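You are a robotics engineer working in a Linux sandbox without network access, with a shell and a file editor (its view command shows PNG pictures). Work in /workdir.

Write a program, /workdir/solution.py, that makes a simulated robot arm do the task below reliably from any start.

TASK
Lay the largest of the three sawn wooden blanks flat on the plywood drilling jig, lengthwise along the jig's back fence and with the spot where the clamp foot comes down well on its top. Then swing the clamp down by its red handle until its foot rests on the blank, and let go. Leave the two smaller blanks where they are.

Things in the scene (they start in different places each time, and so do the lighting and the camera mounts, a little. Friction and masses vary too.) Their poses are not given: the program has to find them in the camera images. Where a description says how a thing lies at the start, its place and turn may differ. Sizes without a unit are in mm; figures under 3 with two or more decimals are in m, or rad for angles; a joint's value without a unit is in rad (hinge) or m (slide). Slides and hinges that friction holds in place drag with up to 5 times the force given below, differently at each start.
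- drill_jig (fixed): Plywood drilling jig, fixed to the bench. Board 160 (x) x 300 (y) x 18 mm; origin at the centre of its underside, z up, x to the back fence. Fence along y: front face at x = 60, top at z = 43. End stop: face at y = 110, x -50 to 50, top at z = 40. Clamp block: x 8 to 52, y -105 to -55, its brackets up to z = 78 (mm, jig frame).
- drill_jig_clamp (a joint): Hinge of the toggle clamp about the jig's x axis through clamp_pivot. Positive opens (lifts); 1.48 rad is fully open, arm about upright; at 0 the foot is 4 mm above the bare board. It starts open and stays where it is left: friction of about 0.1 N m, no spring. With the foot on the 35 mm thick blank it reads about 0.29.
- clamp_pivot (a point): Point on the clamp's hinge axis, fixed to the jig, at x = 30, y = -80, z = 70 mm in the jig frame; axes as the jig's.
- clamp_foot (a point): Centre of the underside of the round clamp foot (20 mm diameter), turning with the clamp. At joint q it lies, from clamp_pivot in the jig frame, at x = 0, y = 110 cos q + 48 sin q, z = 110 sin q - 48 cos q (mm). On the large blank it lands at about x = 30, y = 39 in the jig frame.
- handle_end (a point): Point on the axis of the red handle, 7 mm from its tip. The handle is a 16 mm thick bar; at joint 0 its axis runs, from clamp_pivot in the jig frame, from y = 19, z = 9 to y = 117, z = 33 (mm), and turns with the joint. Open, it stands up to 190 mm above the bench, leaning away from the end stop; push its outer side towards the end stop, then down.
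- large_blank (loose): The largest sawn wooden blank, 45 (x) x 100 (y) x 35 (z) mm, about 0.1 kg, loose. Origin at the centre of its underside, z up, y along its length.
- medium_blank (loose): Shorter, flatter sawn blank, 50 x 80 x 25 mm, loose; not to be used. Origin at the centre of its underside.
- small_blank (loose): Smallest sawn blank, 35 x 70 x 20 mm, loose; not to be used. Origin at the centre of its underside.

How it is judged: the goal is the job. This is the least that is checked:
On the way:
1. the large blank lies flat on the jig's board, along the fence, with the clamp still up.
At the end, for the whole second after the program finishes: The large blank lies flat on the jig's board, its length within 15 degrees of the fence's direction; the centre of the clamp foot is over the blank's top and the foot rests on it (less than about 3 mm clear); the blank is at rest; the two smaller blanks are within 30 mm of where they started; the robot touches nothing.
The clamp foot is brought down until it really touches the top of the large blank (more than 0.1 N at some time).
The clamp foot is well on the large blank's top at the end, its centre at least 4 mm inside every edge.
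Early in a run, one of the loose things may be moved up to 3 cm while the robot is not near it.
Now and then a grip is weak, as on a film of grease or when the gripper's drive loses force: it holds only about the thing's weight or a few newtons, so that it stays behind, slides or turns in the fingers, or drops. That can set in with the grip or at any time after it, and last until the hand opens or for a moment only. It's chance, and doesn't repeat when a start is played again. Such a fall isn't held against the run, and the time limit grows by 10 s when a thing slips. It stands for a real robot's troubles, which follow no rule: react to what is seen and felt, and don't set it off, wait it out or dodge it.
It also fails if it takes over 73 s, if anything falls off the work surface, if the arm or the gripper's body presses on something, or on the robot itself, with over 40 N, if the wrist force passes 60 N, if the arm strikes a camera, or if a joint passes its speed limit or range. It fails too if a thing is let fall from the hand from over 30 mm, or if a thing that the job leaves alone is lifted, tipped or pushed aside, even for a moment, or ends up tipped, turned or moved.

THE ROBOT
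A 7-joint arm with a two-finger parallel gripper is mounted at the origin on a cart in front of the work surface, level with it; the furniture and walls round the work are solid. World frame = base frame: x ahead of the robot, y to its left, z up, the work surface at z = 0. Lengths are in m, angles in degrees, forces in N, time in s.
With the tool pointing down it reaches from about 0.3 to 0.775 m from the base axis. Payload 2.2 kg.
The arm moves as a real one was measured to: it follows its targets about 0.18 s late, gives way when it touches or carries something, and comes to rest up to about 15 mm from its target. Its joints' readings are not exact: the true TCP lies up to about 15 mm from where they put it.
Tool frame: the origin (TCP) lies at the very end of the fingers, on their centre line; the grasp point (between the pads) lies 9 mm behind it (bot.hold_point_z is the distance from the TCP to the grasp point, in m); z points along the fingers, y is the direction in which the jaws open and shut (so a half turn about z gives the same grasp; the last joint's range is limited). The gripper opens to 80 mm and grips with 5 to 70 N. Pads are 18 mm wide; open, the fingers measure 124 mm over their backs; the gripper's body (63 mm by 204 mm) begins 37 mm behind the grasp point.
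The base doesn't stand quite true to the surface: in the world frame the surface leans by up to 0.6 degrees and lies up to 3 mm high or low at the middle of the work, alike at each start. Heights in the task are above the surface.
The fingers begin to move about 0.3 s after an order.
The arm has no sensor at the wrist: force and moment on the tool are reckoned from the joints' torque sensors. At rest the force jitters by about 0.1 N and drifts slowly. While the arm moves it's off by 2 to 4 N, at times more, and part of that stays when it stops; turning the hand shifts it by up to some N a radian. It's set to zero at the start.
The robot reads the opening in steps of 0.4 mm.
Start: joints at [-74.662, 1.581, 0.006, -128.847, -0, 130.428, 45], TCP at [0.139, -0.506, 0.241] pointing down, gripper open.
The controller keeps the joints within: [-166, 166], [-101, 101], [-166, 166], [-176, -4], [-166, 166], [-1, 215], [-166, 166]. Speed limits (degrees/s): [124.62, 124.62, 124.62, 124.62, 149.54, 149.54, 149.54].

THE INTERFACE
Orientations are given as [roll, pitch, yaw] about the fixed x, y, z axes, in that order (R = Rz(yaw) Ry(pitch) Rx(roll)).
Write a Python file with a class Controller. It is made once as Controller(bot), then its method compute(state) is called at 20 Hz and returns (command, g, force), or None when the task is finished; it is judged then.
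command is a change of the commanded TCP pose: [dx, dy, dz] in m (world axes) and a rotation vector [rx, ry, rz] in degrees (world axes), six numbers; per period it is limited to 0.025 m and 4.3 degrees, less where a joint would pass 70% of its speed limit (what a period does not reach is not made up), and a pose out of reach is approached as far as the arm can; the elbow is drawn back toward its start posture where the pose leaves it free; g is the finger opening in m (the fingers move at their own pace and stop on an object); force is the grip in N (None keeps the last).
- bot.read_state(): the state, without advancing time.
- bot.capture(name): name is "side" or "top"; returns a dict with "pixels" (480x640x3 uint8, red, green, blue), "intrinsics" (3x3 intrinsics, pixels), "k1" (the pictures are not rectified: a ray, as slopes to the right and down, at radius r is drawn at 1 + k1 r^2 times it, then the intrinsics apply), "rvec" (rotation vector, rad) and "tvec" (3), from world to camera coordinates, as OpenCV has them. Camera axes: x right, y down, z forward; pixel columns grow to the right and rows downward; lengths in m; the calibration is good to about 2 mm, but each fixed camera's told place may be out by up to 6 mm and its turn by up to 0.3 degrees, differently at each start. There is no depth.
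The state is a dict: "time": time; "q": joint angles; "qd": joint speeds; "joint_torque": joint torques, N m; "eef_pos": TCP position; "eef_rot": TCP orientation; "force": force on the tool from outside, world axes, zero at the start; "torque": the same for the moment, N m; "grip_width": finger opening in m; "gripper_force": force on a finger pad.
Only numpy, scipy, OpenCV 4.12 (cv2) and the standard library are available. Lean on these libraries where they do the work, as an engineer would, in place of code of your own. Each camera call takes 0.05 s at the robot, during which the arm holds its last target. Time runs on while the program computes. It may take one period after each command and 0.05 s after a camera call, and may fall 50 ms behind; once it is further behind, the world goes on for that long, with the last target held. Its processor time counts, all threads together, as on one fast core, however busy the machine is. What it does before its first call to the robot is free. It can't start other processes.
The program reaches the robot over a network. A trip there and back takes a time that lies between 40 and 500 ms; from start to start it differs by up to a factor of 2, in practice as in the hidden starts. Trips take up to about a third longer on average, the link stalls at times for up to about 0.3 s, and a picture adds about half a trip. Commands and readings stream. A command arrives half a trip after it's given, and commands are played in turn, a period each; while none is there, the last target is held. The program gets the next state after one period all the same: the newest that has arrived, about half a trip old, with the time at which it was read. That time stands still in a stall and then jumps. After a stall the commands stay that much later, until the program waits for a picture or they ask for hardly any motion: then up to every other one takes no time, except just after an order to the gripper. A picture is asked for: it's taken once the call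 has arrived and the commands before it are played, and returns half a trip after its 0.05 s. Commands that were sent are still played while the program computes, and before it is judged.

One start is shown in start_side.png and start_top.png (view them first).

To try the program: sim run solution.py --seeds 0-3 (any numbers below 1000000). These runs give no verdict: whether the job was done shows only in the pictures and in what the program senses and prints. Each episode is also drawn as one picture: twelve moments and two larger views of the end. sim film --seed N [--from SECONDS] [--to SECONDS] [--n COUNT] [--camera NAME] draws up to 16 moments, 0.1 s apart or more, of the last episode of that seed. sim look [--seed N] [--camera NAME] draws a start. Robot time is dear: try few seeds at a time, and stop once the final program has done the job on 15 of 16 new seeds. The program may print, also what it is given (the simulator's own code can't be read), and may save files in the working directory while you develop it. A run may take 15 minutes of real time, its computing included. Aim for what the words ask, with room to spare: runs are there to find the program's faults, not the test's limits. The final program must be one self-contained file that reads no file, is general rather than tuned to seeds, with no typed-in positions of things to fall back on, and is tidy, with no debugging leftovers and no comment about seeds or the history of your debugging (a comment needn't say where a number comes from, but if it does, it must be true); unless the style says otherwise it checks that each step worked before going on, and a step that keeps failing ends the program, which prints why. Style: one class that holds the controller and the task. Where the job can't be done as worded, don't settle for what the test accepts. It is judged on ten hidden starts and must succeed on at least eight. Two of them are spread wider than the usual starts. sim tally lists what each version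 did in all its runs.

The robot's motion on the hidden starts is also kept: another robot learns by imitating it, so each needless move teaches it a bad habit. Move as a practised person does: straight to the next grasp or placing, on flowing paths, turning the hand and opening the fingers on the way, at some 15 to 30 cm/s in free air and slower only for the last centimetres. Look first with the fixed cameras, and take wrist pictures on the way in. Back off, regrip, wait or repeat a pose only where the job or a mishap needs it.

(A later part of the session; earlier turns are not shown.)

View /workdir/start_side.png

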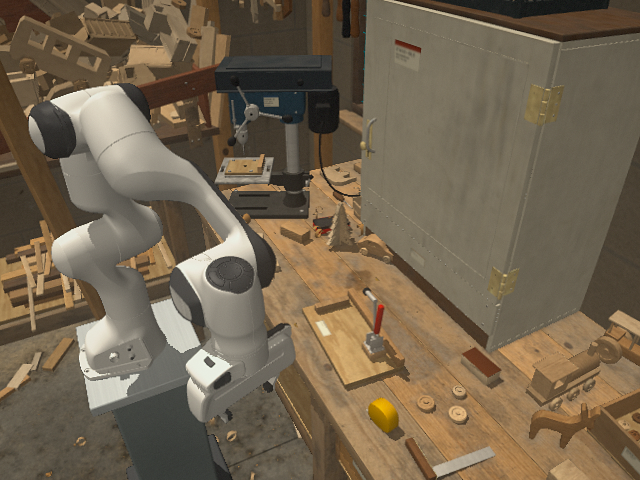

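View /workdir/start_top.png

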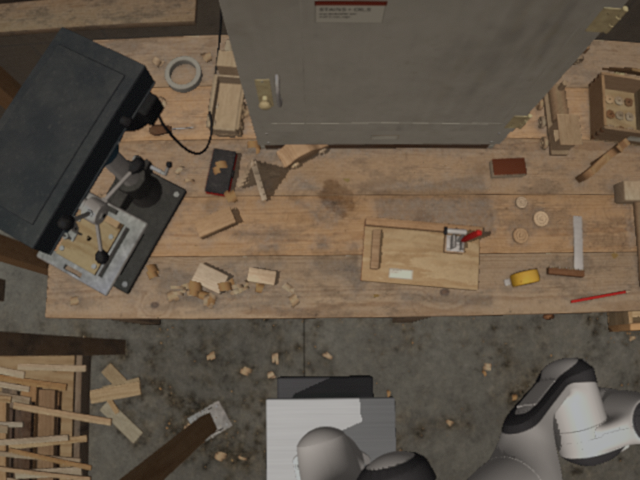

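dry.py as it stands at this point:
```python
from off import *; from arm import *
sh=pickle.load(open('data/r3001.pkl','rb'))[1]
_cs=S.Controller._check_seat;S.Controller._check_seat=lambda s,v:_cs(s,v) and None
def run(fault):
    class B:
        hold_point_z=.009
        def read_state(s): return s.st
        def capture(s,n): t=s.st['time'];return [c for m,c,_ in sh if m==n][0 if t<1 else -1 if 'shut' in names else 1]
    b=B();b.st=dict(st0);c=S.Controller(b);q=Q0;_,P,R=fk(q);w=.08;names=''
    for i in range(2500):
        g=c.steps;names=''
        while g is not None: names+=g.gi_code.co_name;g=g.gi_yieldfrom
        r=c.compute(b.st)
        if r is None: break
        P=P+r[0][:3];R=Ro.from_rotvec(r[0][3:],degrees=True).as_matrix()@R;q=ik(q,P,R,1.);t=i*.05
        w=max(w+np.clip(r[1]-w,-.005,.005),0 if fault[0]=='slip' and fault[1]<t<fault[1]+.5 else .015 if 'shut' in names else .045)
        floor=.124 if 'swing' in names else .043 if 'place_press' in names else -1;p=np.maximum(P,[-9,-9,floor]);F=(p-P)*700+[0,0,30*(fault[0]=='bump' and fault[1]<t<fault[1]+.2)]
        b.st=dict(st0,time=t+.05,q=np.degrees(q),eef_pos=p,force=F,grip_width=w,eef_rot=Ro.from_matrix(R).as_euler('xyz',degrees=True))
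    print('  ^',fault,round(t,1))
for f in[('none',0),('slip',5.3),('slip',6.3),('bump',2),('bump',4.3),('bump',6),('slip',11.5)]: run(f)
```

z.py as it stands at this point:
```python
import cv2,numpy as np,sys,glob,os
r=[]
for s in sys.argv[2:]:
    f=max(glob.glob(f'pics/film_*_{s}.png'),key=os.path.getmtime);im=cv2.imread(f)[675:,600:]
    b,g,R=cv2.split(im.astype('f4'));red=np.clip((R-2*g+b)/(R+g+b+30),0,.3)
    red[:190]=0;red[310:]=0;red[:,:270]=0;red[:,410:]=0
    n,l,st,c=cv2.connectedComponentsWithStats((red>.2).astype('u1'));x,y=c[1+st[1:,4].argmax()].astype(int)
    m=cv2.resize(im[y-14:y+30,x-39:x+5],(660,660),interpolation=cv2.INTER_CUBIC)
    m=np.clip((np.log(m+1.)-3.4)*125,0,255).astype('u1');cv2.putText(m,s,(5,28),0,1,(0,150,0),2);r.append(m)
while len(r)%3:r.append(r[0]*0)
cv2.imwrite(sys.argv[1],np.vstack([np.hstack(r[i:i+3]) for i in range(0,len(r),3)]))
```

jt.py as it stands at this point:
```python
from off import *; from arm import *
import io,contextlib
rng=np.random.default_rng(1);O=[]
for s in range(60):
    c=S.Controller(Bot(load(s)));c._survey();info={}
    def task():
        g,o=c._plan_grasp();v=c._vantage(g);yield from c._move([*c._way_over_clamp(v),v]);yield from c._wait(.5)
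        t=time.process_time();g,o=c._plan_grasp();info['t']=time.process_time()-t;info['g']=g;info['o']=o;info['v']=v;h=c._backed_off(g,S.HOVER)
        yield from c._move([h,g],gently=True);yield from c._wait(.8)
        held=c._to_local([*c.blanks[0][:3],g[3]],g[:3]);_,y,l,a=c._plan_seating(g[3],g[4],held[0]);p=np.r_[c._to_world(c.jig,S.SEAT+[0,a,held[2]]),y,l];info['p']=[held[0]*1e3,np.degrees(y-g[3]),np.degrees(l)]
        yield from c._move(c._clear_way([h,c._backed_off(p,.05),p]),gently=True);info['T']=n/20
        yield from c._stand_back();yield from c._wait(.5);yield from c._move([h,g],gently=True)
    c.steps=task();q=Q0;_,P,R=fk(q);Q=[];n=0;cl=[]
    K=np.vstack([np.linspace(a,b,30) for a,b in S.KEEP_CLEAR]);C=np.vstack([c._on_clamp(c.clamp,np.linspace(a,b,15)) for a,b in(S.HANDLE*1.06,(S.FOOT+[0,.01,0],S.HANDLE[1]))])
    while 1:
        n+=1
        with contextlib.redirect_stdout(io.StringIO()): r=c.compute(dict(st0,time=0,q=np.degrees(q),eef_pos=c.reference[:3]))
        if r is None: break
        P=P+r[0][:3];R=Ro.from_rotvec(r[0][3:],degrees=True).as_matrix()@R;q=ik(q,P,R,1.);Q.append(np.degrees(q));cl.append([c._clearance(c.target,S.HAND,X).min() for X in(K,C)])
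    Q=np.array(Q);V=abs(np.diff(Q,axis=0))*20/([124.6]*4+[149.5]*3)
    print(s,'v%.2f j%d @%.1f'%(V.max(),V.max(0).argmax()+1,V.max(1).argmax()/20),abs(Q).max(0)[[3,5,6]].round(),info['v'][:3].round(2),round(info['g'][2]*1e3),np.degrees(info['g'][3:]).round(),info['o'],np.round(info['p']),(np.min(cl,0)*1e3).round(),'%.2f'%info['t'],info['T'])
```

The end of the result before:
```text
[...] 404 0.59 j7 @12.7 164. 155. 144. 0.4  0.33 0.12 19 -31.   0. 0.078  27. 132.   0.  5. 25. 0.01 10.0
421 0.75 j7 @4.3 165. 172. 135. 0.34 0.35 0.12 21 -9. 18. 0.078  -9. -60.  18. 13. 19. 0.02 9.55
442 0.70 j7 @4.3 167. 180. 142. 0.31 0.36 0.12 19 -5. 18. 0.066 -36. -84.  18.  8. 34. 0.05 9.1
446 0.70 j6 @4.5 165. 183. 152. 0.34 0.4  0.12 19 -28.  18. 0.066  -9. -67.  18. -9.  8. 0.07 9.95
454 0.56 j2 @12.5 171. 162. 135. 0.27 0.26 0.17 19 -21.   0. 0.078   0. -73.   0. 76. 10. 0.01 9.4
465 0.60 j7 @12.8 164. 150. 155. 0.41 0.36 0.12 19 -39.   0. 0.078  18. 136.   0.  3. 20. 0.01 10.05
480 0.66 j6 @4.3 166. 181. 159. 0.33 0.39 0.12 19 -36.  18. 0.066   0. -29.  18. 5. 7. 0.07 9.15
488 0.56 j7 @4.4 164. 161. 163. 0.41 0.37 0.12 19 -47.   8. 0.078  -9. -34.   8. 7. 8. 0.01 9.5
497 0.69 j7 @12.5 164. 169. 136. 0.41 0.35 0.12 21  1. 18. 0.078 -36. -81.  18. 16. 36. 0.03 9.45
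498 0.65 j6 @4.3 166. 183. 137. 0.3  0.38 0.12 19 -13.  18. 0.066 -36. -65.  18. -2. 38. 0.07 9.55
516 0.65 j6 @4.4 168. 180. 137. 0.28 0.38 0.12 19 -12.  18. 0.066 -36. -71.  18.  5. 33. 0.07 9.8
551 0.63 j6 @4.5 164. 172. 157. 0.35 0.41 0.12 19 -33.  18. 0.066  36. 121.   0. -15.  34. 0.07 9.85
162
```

```bash
cd /workdir && export OMP_NUM_THREADS=1; sed "s/range(60)/(404,446,465,480,498,516,551)/; s/Q.append(np.degrees(q));/Q.append(np.degrees(q));O.append((n,c.target.copy()));/" jt.py > jx.py; cat >> jx.py <<'E'
    N=int(info['T']*20);a=np.array(cl)[:N,0];i=a.argmin();p=O[i][1];O.clear();k=c._clearance(p,S.HAND,K).argmin()
    print('    main min %.0f at t=%.2f'%(a[i]*1e3,i/20),(p[:3]*1e3).round(),np.degrees(p[3:]).round(),'line',k//30,k%30,'box',[round(c._clearance(p,S.HAND[j:j+1],K).min()*1e3) for j in range(3)],'grasp',(info['g'][:3]*1e3).round(),'at grasp',round(c._clearance(info['g'],S.HAND,K).min()*1e3),round(c._clearance(c._backed_off(info['g'],S.HOVER),S.HAND,K).min()*1e3))
E
python3 jx.py
```

```text
404 v0.59 j7 @12.7 [164. 155. 144.] [0.4  0.33 0.12] 19 [-31.   0.] 0.078 [ 27. 132.   0.] [ 5. 25.] 0.01 10.0
    main min 5 at t=4.65 [540. 319.  89.] [-31.   0.] line 0 29 box [5, 36, 83] grasp [559. 318.  19.] at grasp 23 23
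446 v0.70 j6 @4.5 [165. 183. 152.] [0.34 0.4  0.12] 19 [-28.  18.] 0.066 [ -9. -67.  18.] [-9.  8.] 0.07 9.95
    main min -9 at t=6.85 [469. 401.  47.] [-28.  18.] line 0 15 box [-9, 45, 90] grasp [473. 409.  19.] at grasp -9 17
465 v0.60 j7 @12.8 [164. 150. 155.] [0.41 0.36 0.12] 19 [-39.   0.] 0.078 [ 18. 136.   0.] [ 3. 20.] 0.01 10.05
    main min 3 at t=4.55 [518. 334.  97.] [-44.   0.] line 0 29 box [3, 22, 72] grasp [564. 323.  19.] at grasp 33 14
480 v0.66 j6 @4.3 [166. 181. 159.] [0.33 0.39 0.12] 19 [-36.  18.] 0.066 [  0. -29.  18.] [5. 7.] 0.07 9.15
    main min 5 at t=4.95 [467. 376.  62.] [-36.  18.] line 0 16 box [5, 60, 93] grasp [476. 387.  19.] at grasp 5 21
498 v0.65 j6 @4.3 [166. 183. 137.] [0.3  0.38 0.12] 19 [-13.  18.] 0.066 [-36. -65.  18.] [-2. 38.] 0.07 9.55
    main min -2 at t=6.75 [390. 426.  58.] [-14.  18.] line 0 6 box [-2, 51, 80] grasp [392. 439.  19.] at grasp -2 18
516 v0.65 j6 @4.4 [168. 180. 137.] [0.28 0.38 0.12] 19 [-12.  18.] 0.066 [-36. -71.  18.] [ 5. 33.] 0.07 9.8
    main min 5 at t=6.65 [375. 433.  31.] [-12.  18.] line 0 4 box [5, 47, 85] grasp [375. 436.  19.] at grasp 5 21
551 v0.63 j6 @4.5 [164. 172. 157.] [0.35 0.41 0.12] 19 [-33.  18.] 0.066 [ 36. 121.   0.] [-15.  34.] 0.08 9.85
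    main min -15 at t=6.85 [521. 382.  48.] [-33.  18.] line 0 26 box [-15, 39, 75] grasp [526. 389.  19.] at grasp -15 14
```

```bash
cd /workdir && awk 'length>120{print FNR}' solution.py; grep -n 'wood_tone' solution.py; OMP_NUM_THREADS=1 python3 dry.py | grep -c Done && sim run solution.py --seeds 600-605 | grep -v drawn; sim tally | tail -1; rm -f m1.png; python3 z.py m1.png 600 601 602 603 604 605
```

View /workdir/m1.png

```text
7
seed 600: ran (18.99 s, 0.61 s of it while the program computed)
  peaks (forces smoothed over 0.04 s; joint_speed as a share of its limit): {'wrist_N': 12.92, 'joint_speed': 0.54}
  printed:
    Done: the large blank is clamped.
seed 601: ran (20.12 s, 0.58 s of it while the program computed)
  peaks (forces smoothed over 0.04 s; joint_speed as a share of its limit): {'wrist_N': 18.76, 'joint_speed': 0.48}
  printed:
    Done: the large blank is clamped.
seed 602: ran (19.77 s, 0.66 s of it while the program computed)
  peaks (forces smoothed over 0.04 s; joint_speed as a share of its limit): {'wrist_N': 15.39, 'joint_speed': 0.55}
  printed:
    Done: the large blank is clamped.
seed 603: ran (18.65 s, 0.66 s of it while the program computed)
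  peaks (forces smoothed over 0.04 s; joint_speed as a share of its limit): {'wrist_N': 16.04, 'joint_speed': 0.46}
  printed:
    Done: the large blank is clamped.
seed 604: ran (18.85 s, 0.51 s of it while the program computed)
  peaks (forces smoothed over 0.04 s; joint_speed as a share of its limit): {'wrist_N': 18.35, 'joint_speed': 0.56}
  printed:
    Done: the large blank is clamped.
seed 605: ran (18.78 s, 0.61 s of it while the program computed)
  peaks (forces smoothed over 0.04 s; joint_speed as a share of its limit): {'wrist_N': 16.56, 'joint_speed': 0.43}
  printed:
    Done: the large blank is clamped.
6 run
version 18, solution.py as it stands: 6 runs, on seeds 600-605; peak wrist force 19 N, highest fall 0 mm, largest shift of a thing to be left alone 0 mm
```

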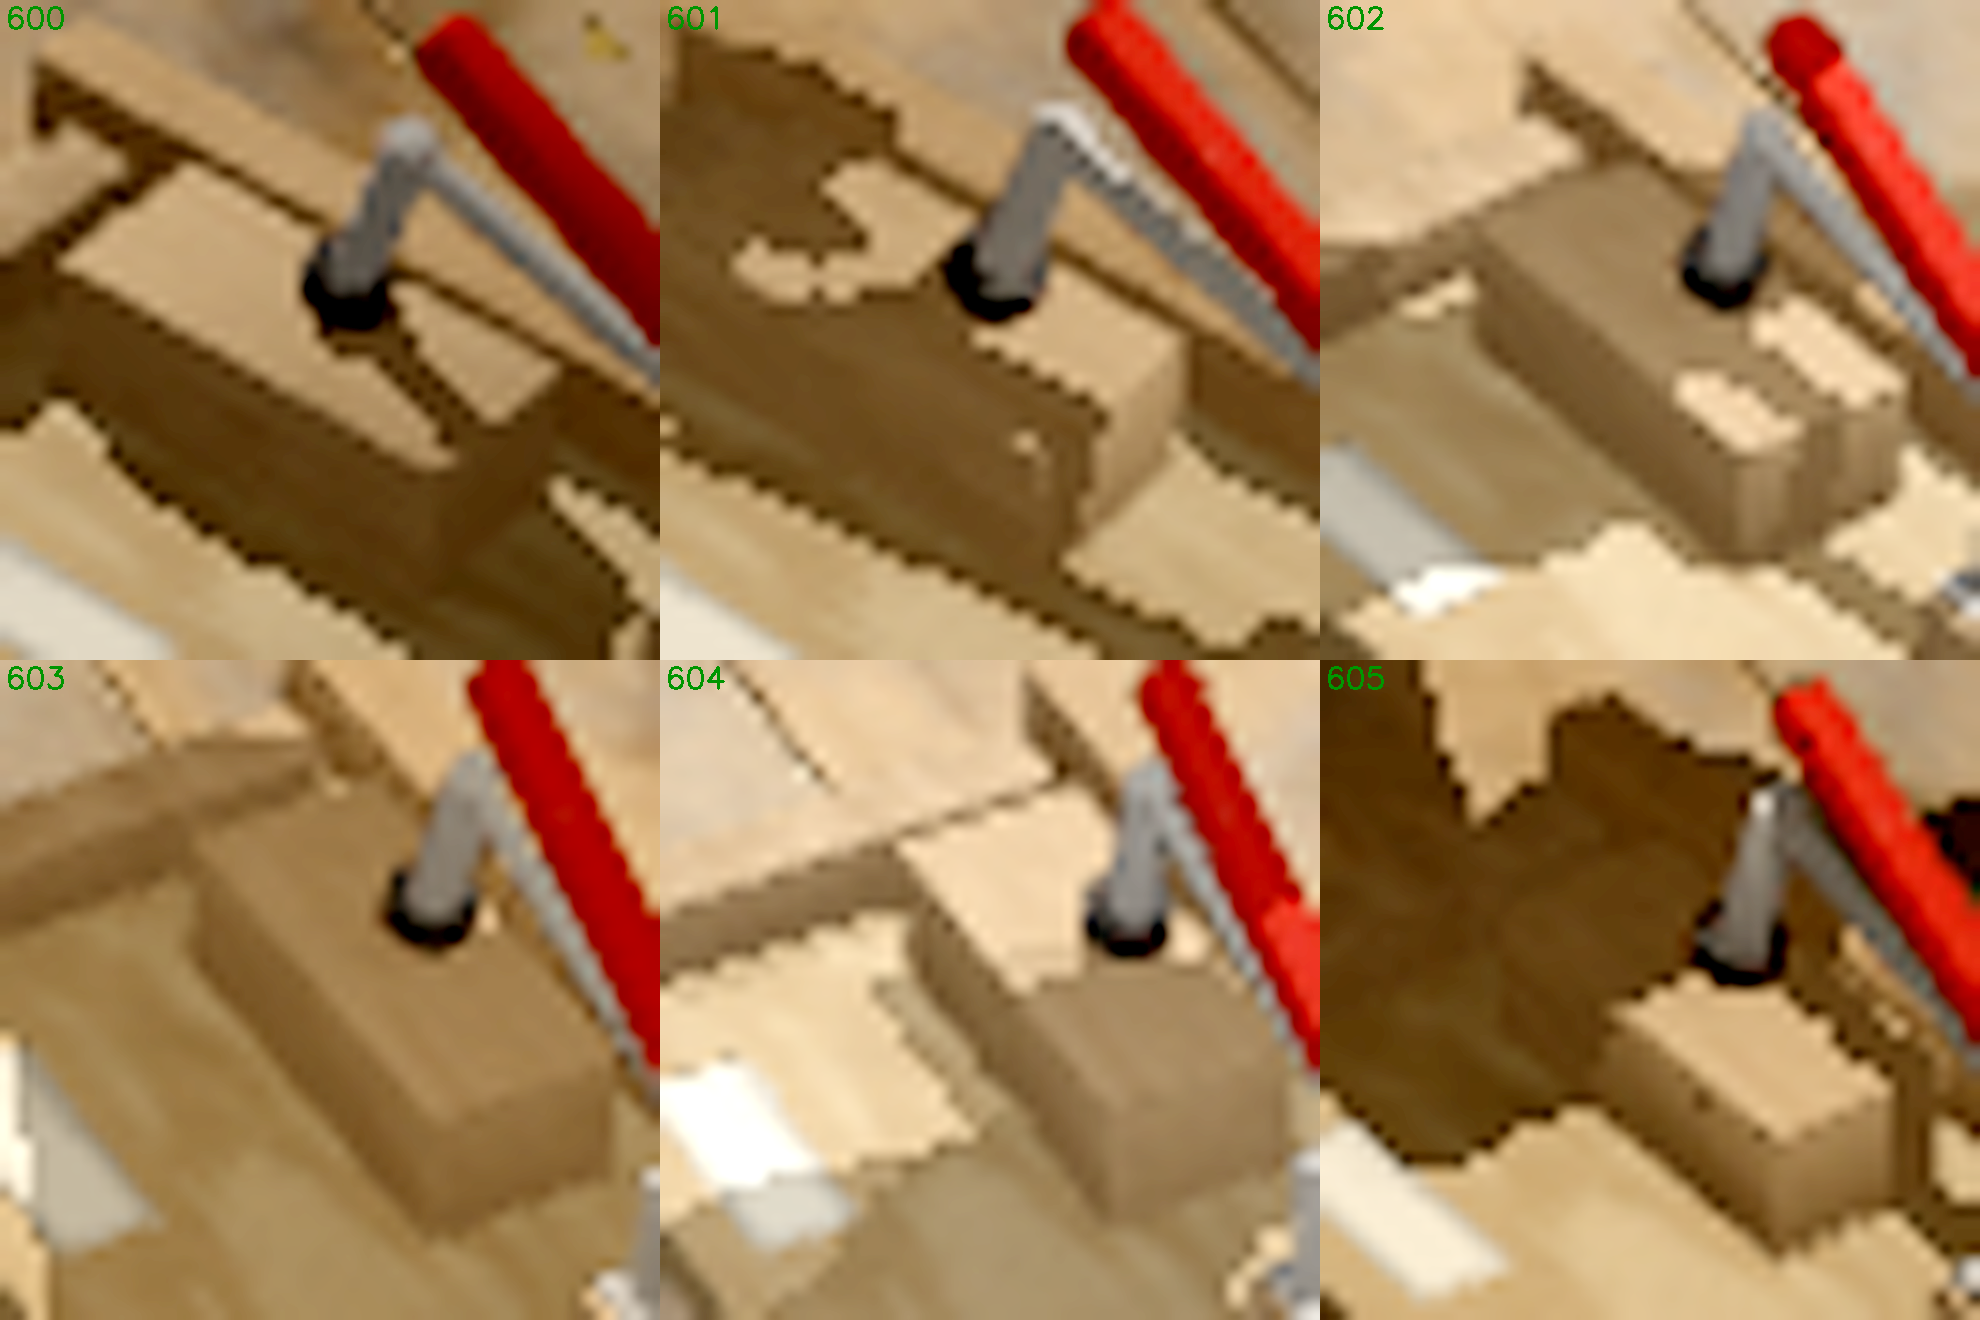

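```bash
cd /workdir && sim run solution.py --seeds 606-610 | grep -v drawn; sim tally | tail -1; rm -f m1.png; python3 z.py m1.png 606 607 608 609 610
```

View /workdir/m1.png

```text
seed 606: ran (20.32 s, 0.65 s of it while the program computed)
  peaks (forces smoothed over 0.04 s; joint_speed as a share of its limit): {'wrist_N': 19.89, 'joint_speed': 0.55}
  printed:
    Done: the large blank is clamped.
seed 607: ran (23.1 s, 0.66 s of it while the program computed)
  peaks (forces smoothed over 0.04 s; joint_speed as a share of its limit): {'wrist_N': 15.24, 'joint_speed': 0.48}
  printed:
    7.5 s: the blank slipped out of the fingers
    Done: the large blank is clamped.
seed 608: ran (18.97 s, 0.65 s of it while the program computed)
  peaks (forces smoothed over 0.04 s; joint_speed as a share of its limit): {'wrist_N': 19.67, 'joint_speed': 0.55}
  printed:
    Done: the large blank is clamped.
seed 609: ran (16.82 s, 0.66 s of it while the program computed)
  peaks (forces smoothed over 0.04 s; joint_speed as a share of its limit): {'wrist_N': 14.75, 'joint_speed': 0.44}
  printed:
    Done: the large blank is clamped.
seed 610: ran (19.58 s, 0.6 s of it while the program computed)
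  peaks (forces smoothed over 0.04 s; joint_speed as a share of its limit): {'wrist_N': 15.58, 'joint_speed': 0.38}
  printed:
    Done: the large blank is clamped.
5 run
version 18, solution.py as it stands: 11 runs, on seeds 600-610; peak wrist force 20 N, highest fall 0 mm, largest shift of a thing to be left alone 0 mm
```

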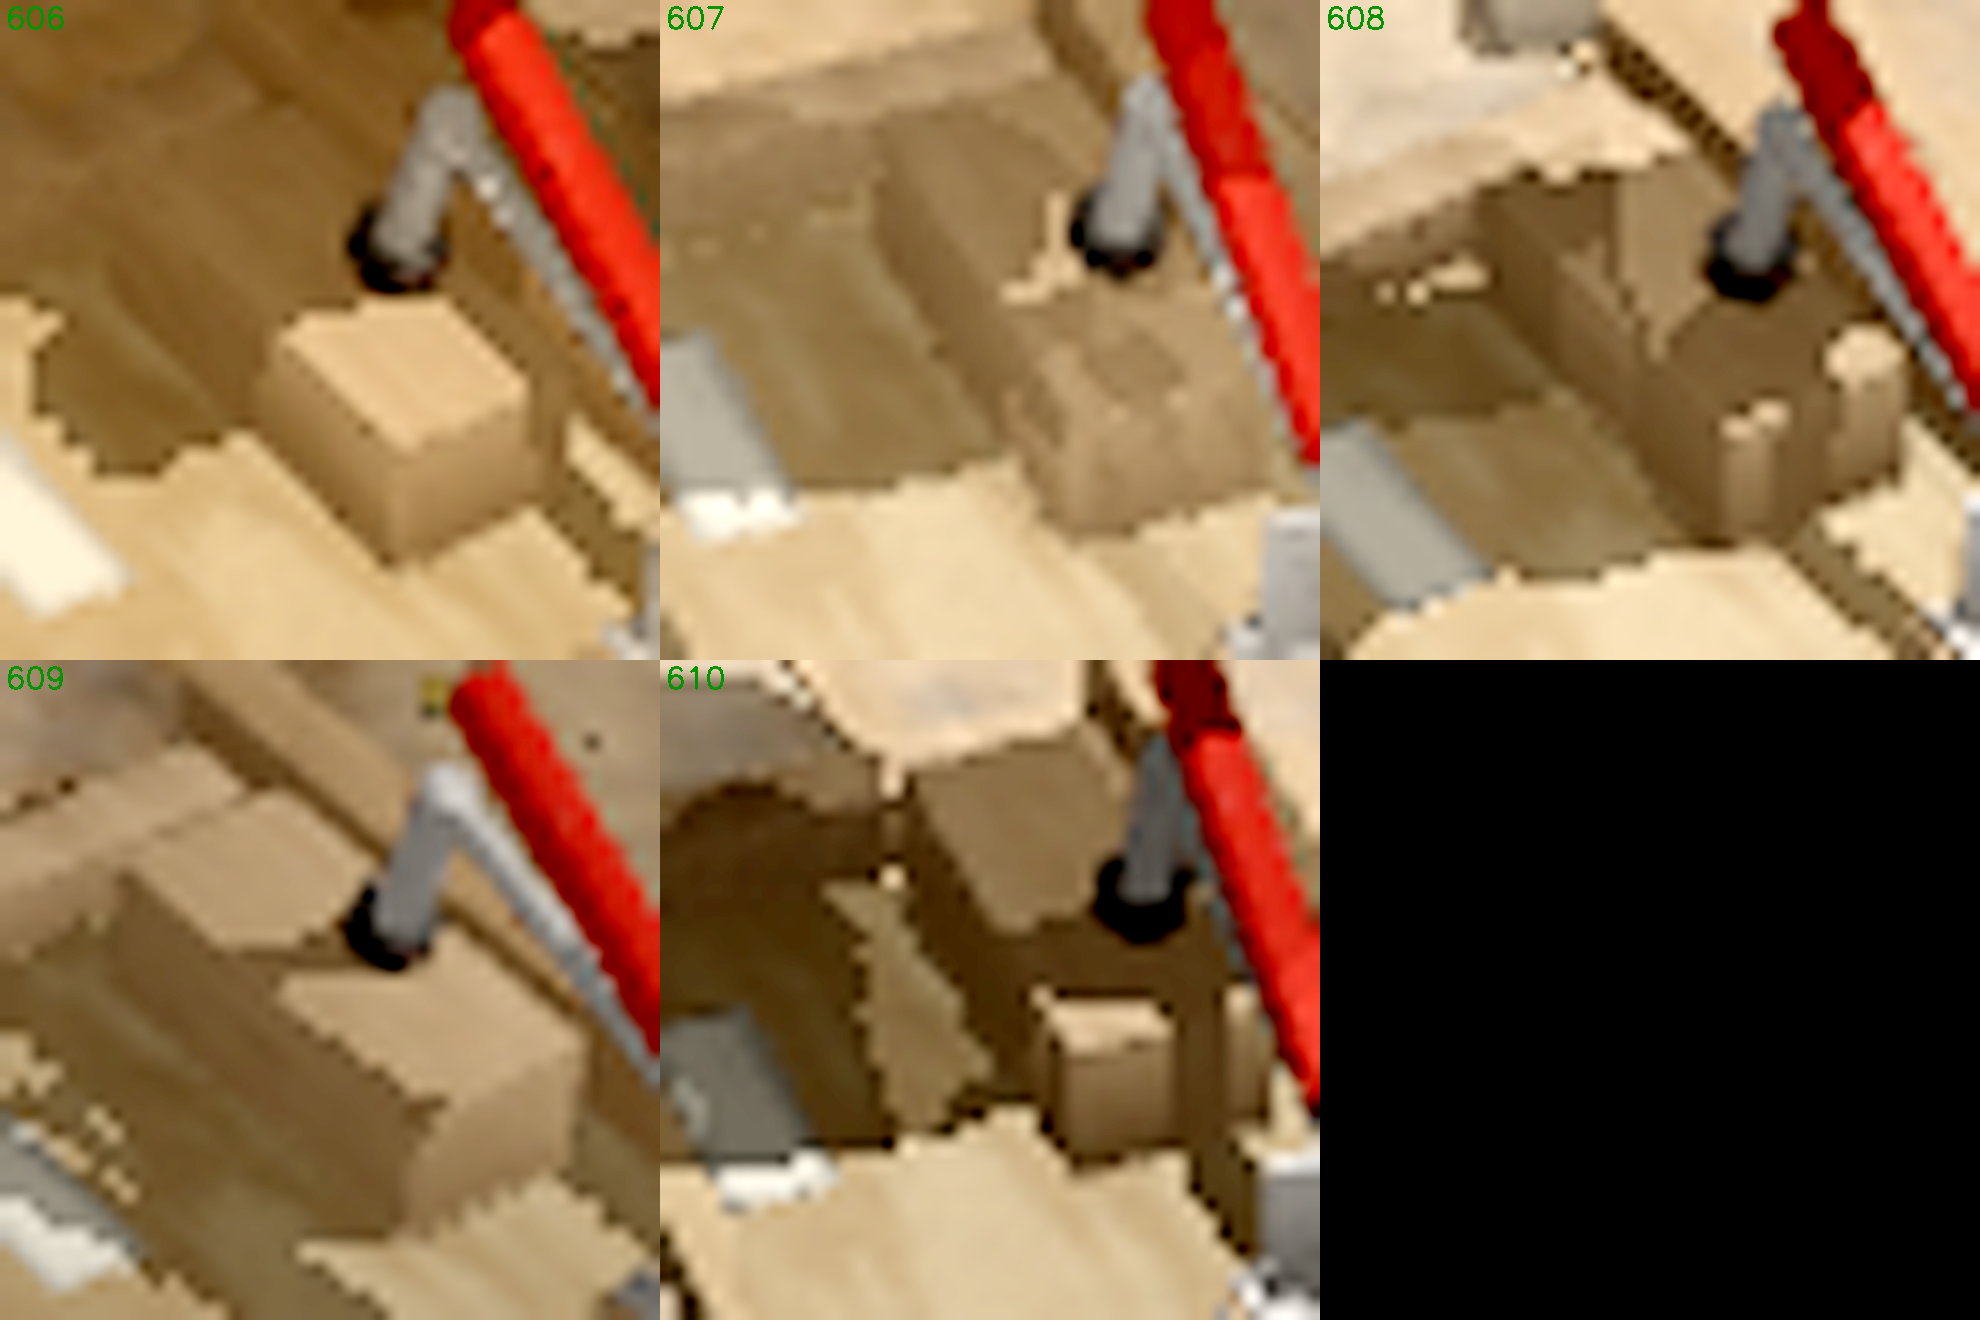

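```bash
cd /workdir && sim run solution.py --seeds 611-615 | grep -v drawn; sim tally | tail -6; rm -f m1.png m.png; python3 z.py m1.png 611 612 613 614 615; python3 z.py m.png 300 301 303 304 305
```

View /workdir/m1.png

View /workdir/m.png

```text
seed 611: ran (18.87 s, 0.62 s of it while the program computed)
  peaks (forces smoothed over 0.04 s; joint_speed as a share of its limit): {'wrist_N': 18.87, 'joint_speed': 0.57}
  printed:
    Done: the large blank is clamped.
seed 612: ran (18.1 s, 0.66 s of it while the program computed)
  peaks (forces smoothed over 0.04 s; joint_speed as a share of its limit): {'wrist_N': 16.16, 'joint_speed': 0.4}
  printed:
    Done: the large blank is clamped.
seed 613: ran (19.24 s, 0.62 s of it while the program computed)
  peaks (forces smoothed over 0.04 s; joint_speed as a share of its limit): {'wrist_N': 17.86, 'joint_speed': 0.49}
  printed:
    Done: the large blank is clamped.
seed 614: ran (19.55 s, 0.72 s of it while the program computed)
  peaks (forces smoothed over 0.04 s; joint_speed as a share of its limit): {'wrist_N': 17.76, 'joint_speed': 0.47}
  printed:
    Done: the large blank is clamped.
seed 615: ran (18.44 s, 0.5 s of it while the program computed)
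  peaks (forces smoothed over 0.04 s; joint_speed as a share of its limit): {'wrist_N': 18.49, 'joint_speed': 0.48}
  printed:
    Done: the large blank is clamped.
5 run
version 13, solution.py: 16 runs, on seeds 100-115; peak wrist force 24 N, highest fall 0 mm, largest shift of a thing to be left alone 0 mm
version 14, dbg.py: 1 runs, on seeds 101; peak wrist force 16 N, highest fall 0 mm, largest shift of a thing to be left alone 0 mm
version 15, dbg.py: 2 runs, on seeds 108-109; peak wrist force 20 N, highest fall 0 mm, largest shift of a thing to be left alone 0 mm
version 16, solution.py: 6 runs, on seeds 200-205; peak wrist force 19 N, highest fall 23 mm, largest shift of a thing to be left alone 0 mm
version 17, solution.py: 6 runs, on seeds 300-305; peak wrist force 19 N, highest fall 0 mm, largest shift of a thing to be left alone 0 mm
version 18, solution.py as it stands: 16 runs, on seeds 600-615; peak wrist force 20 N, highest fall 0 mm, largest shift of a thing to be left alone 0 mm
```

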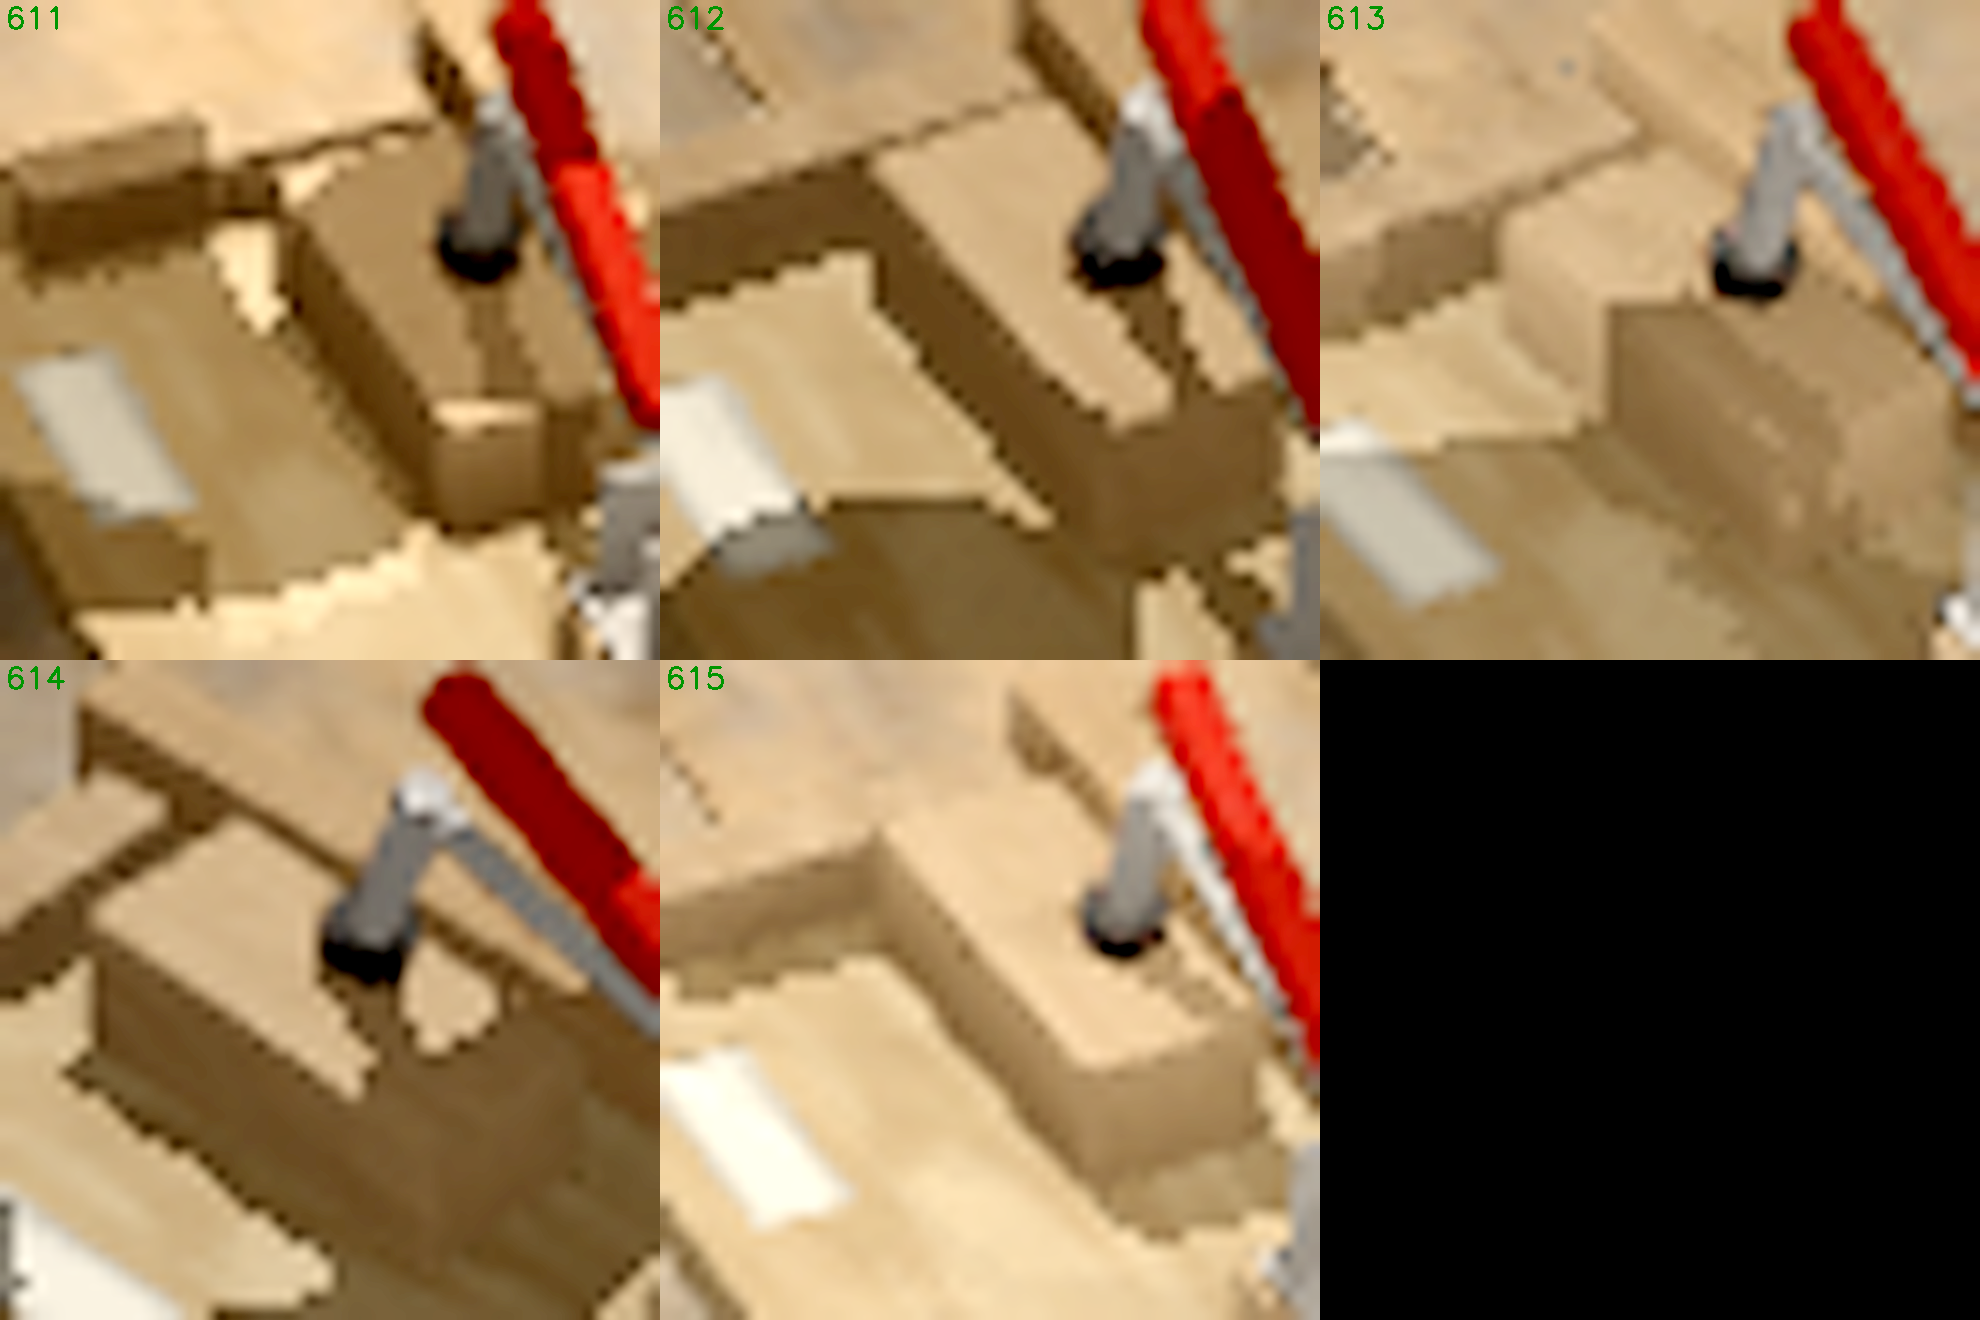

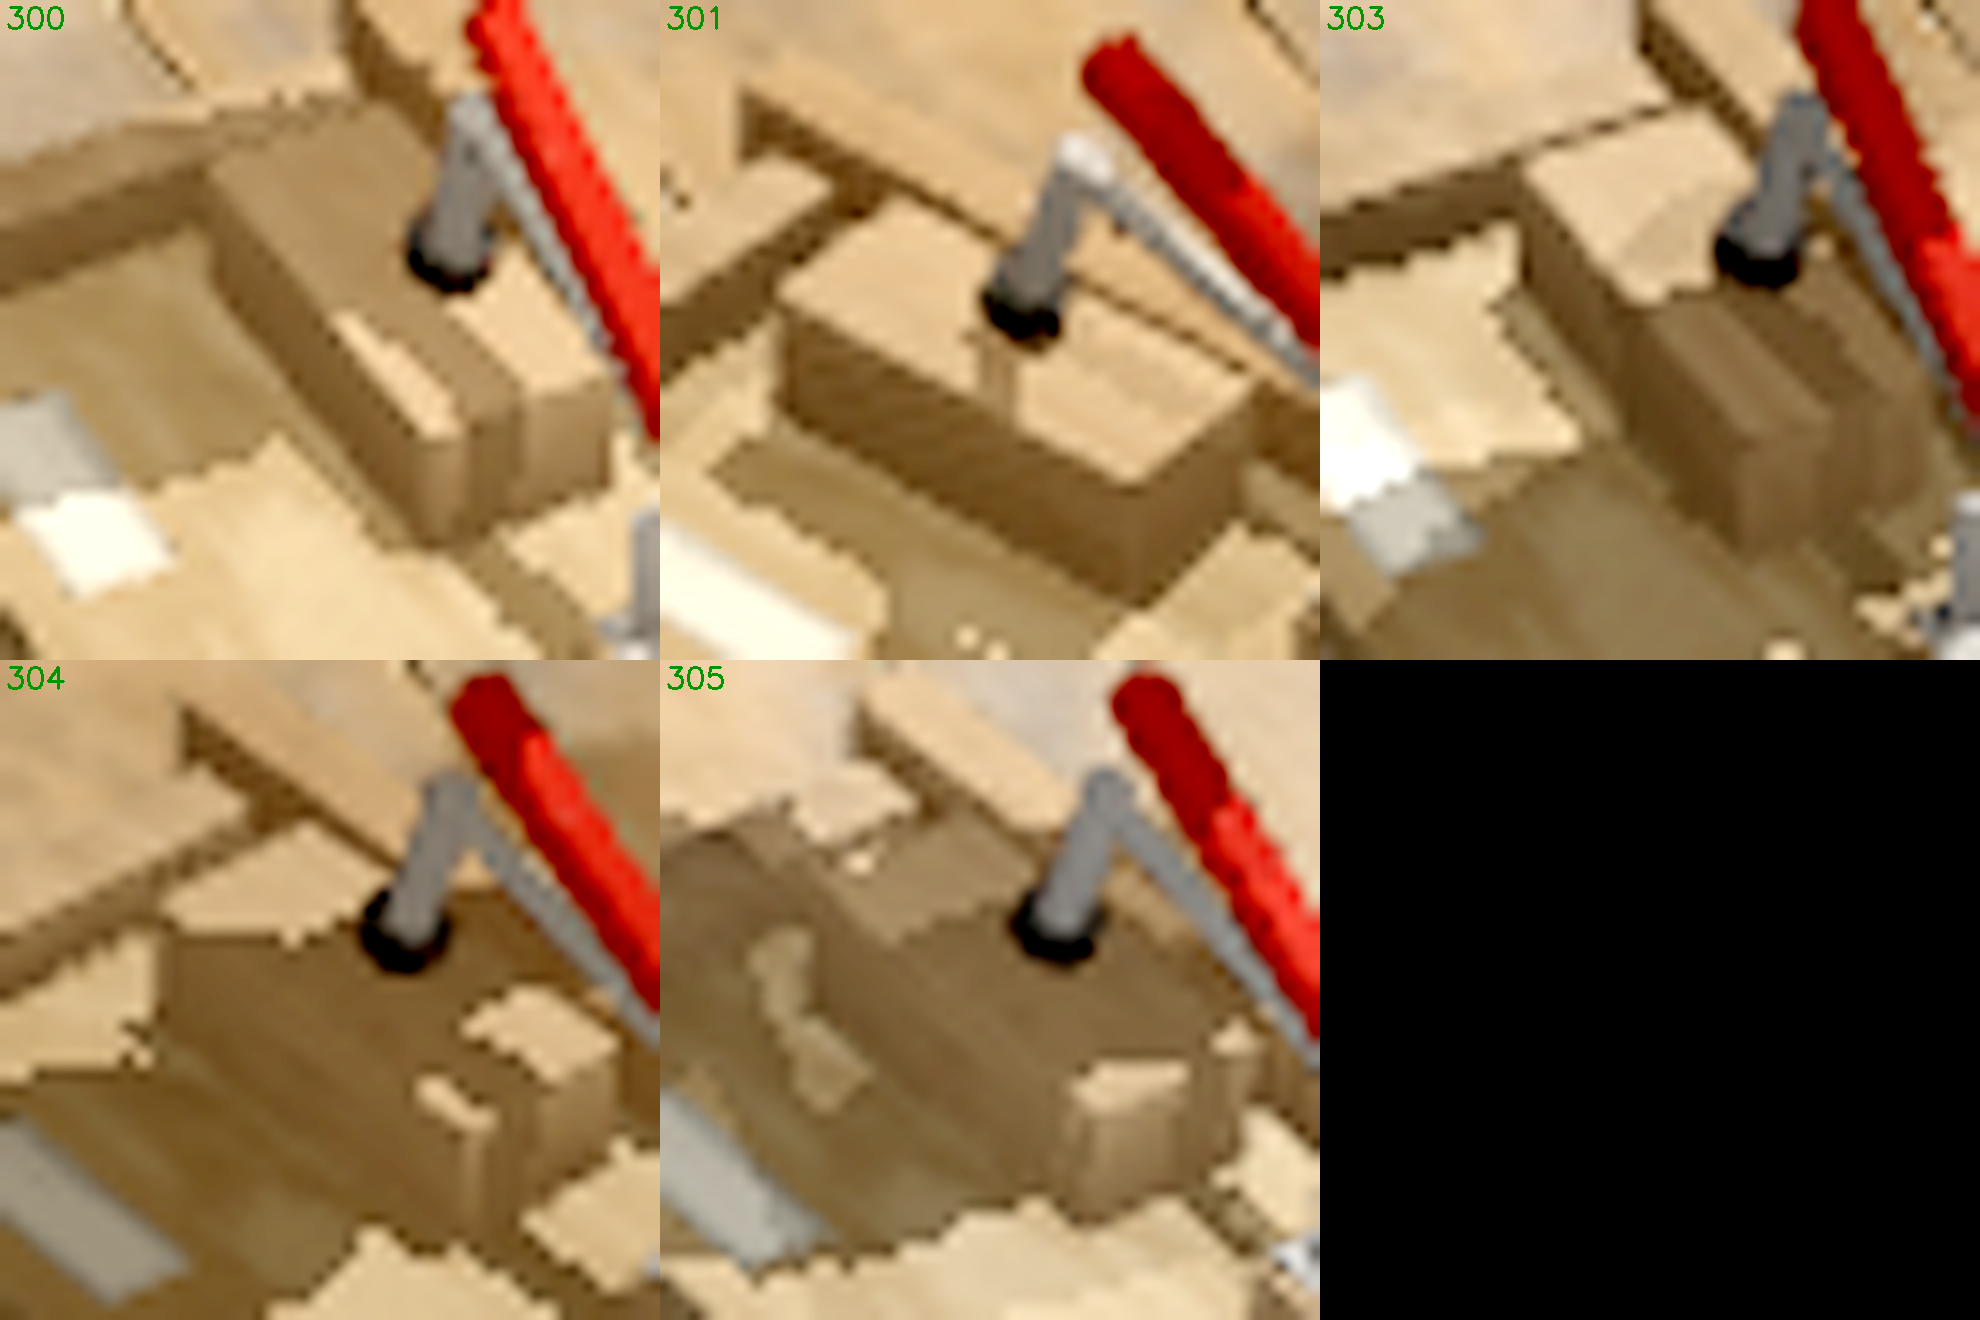

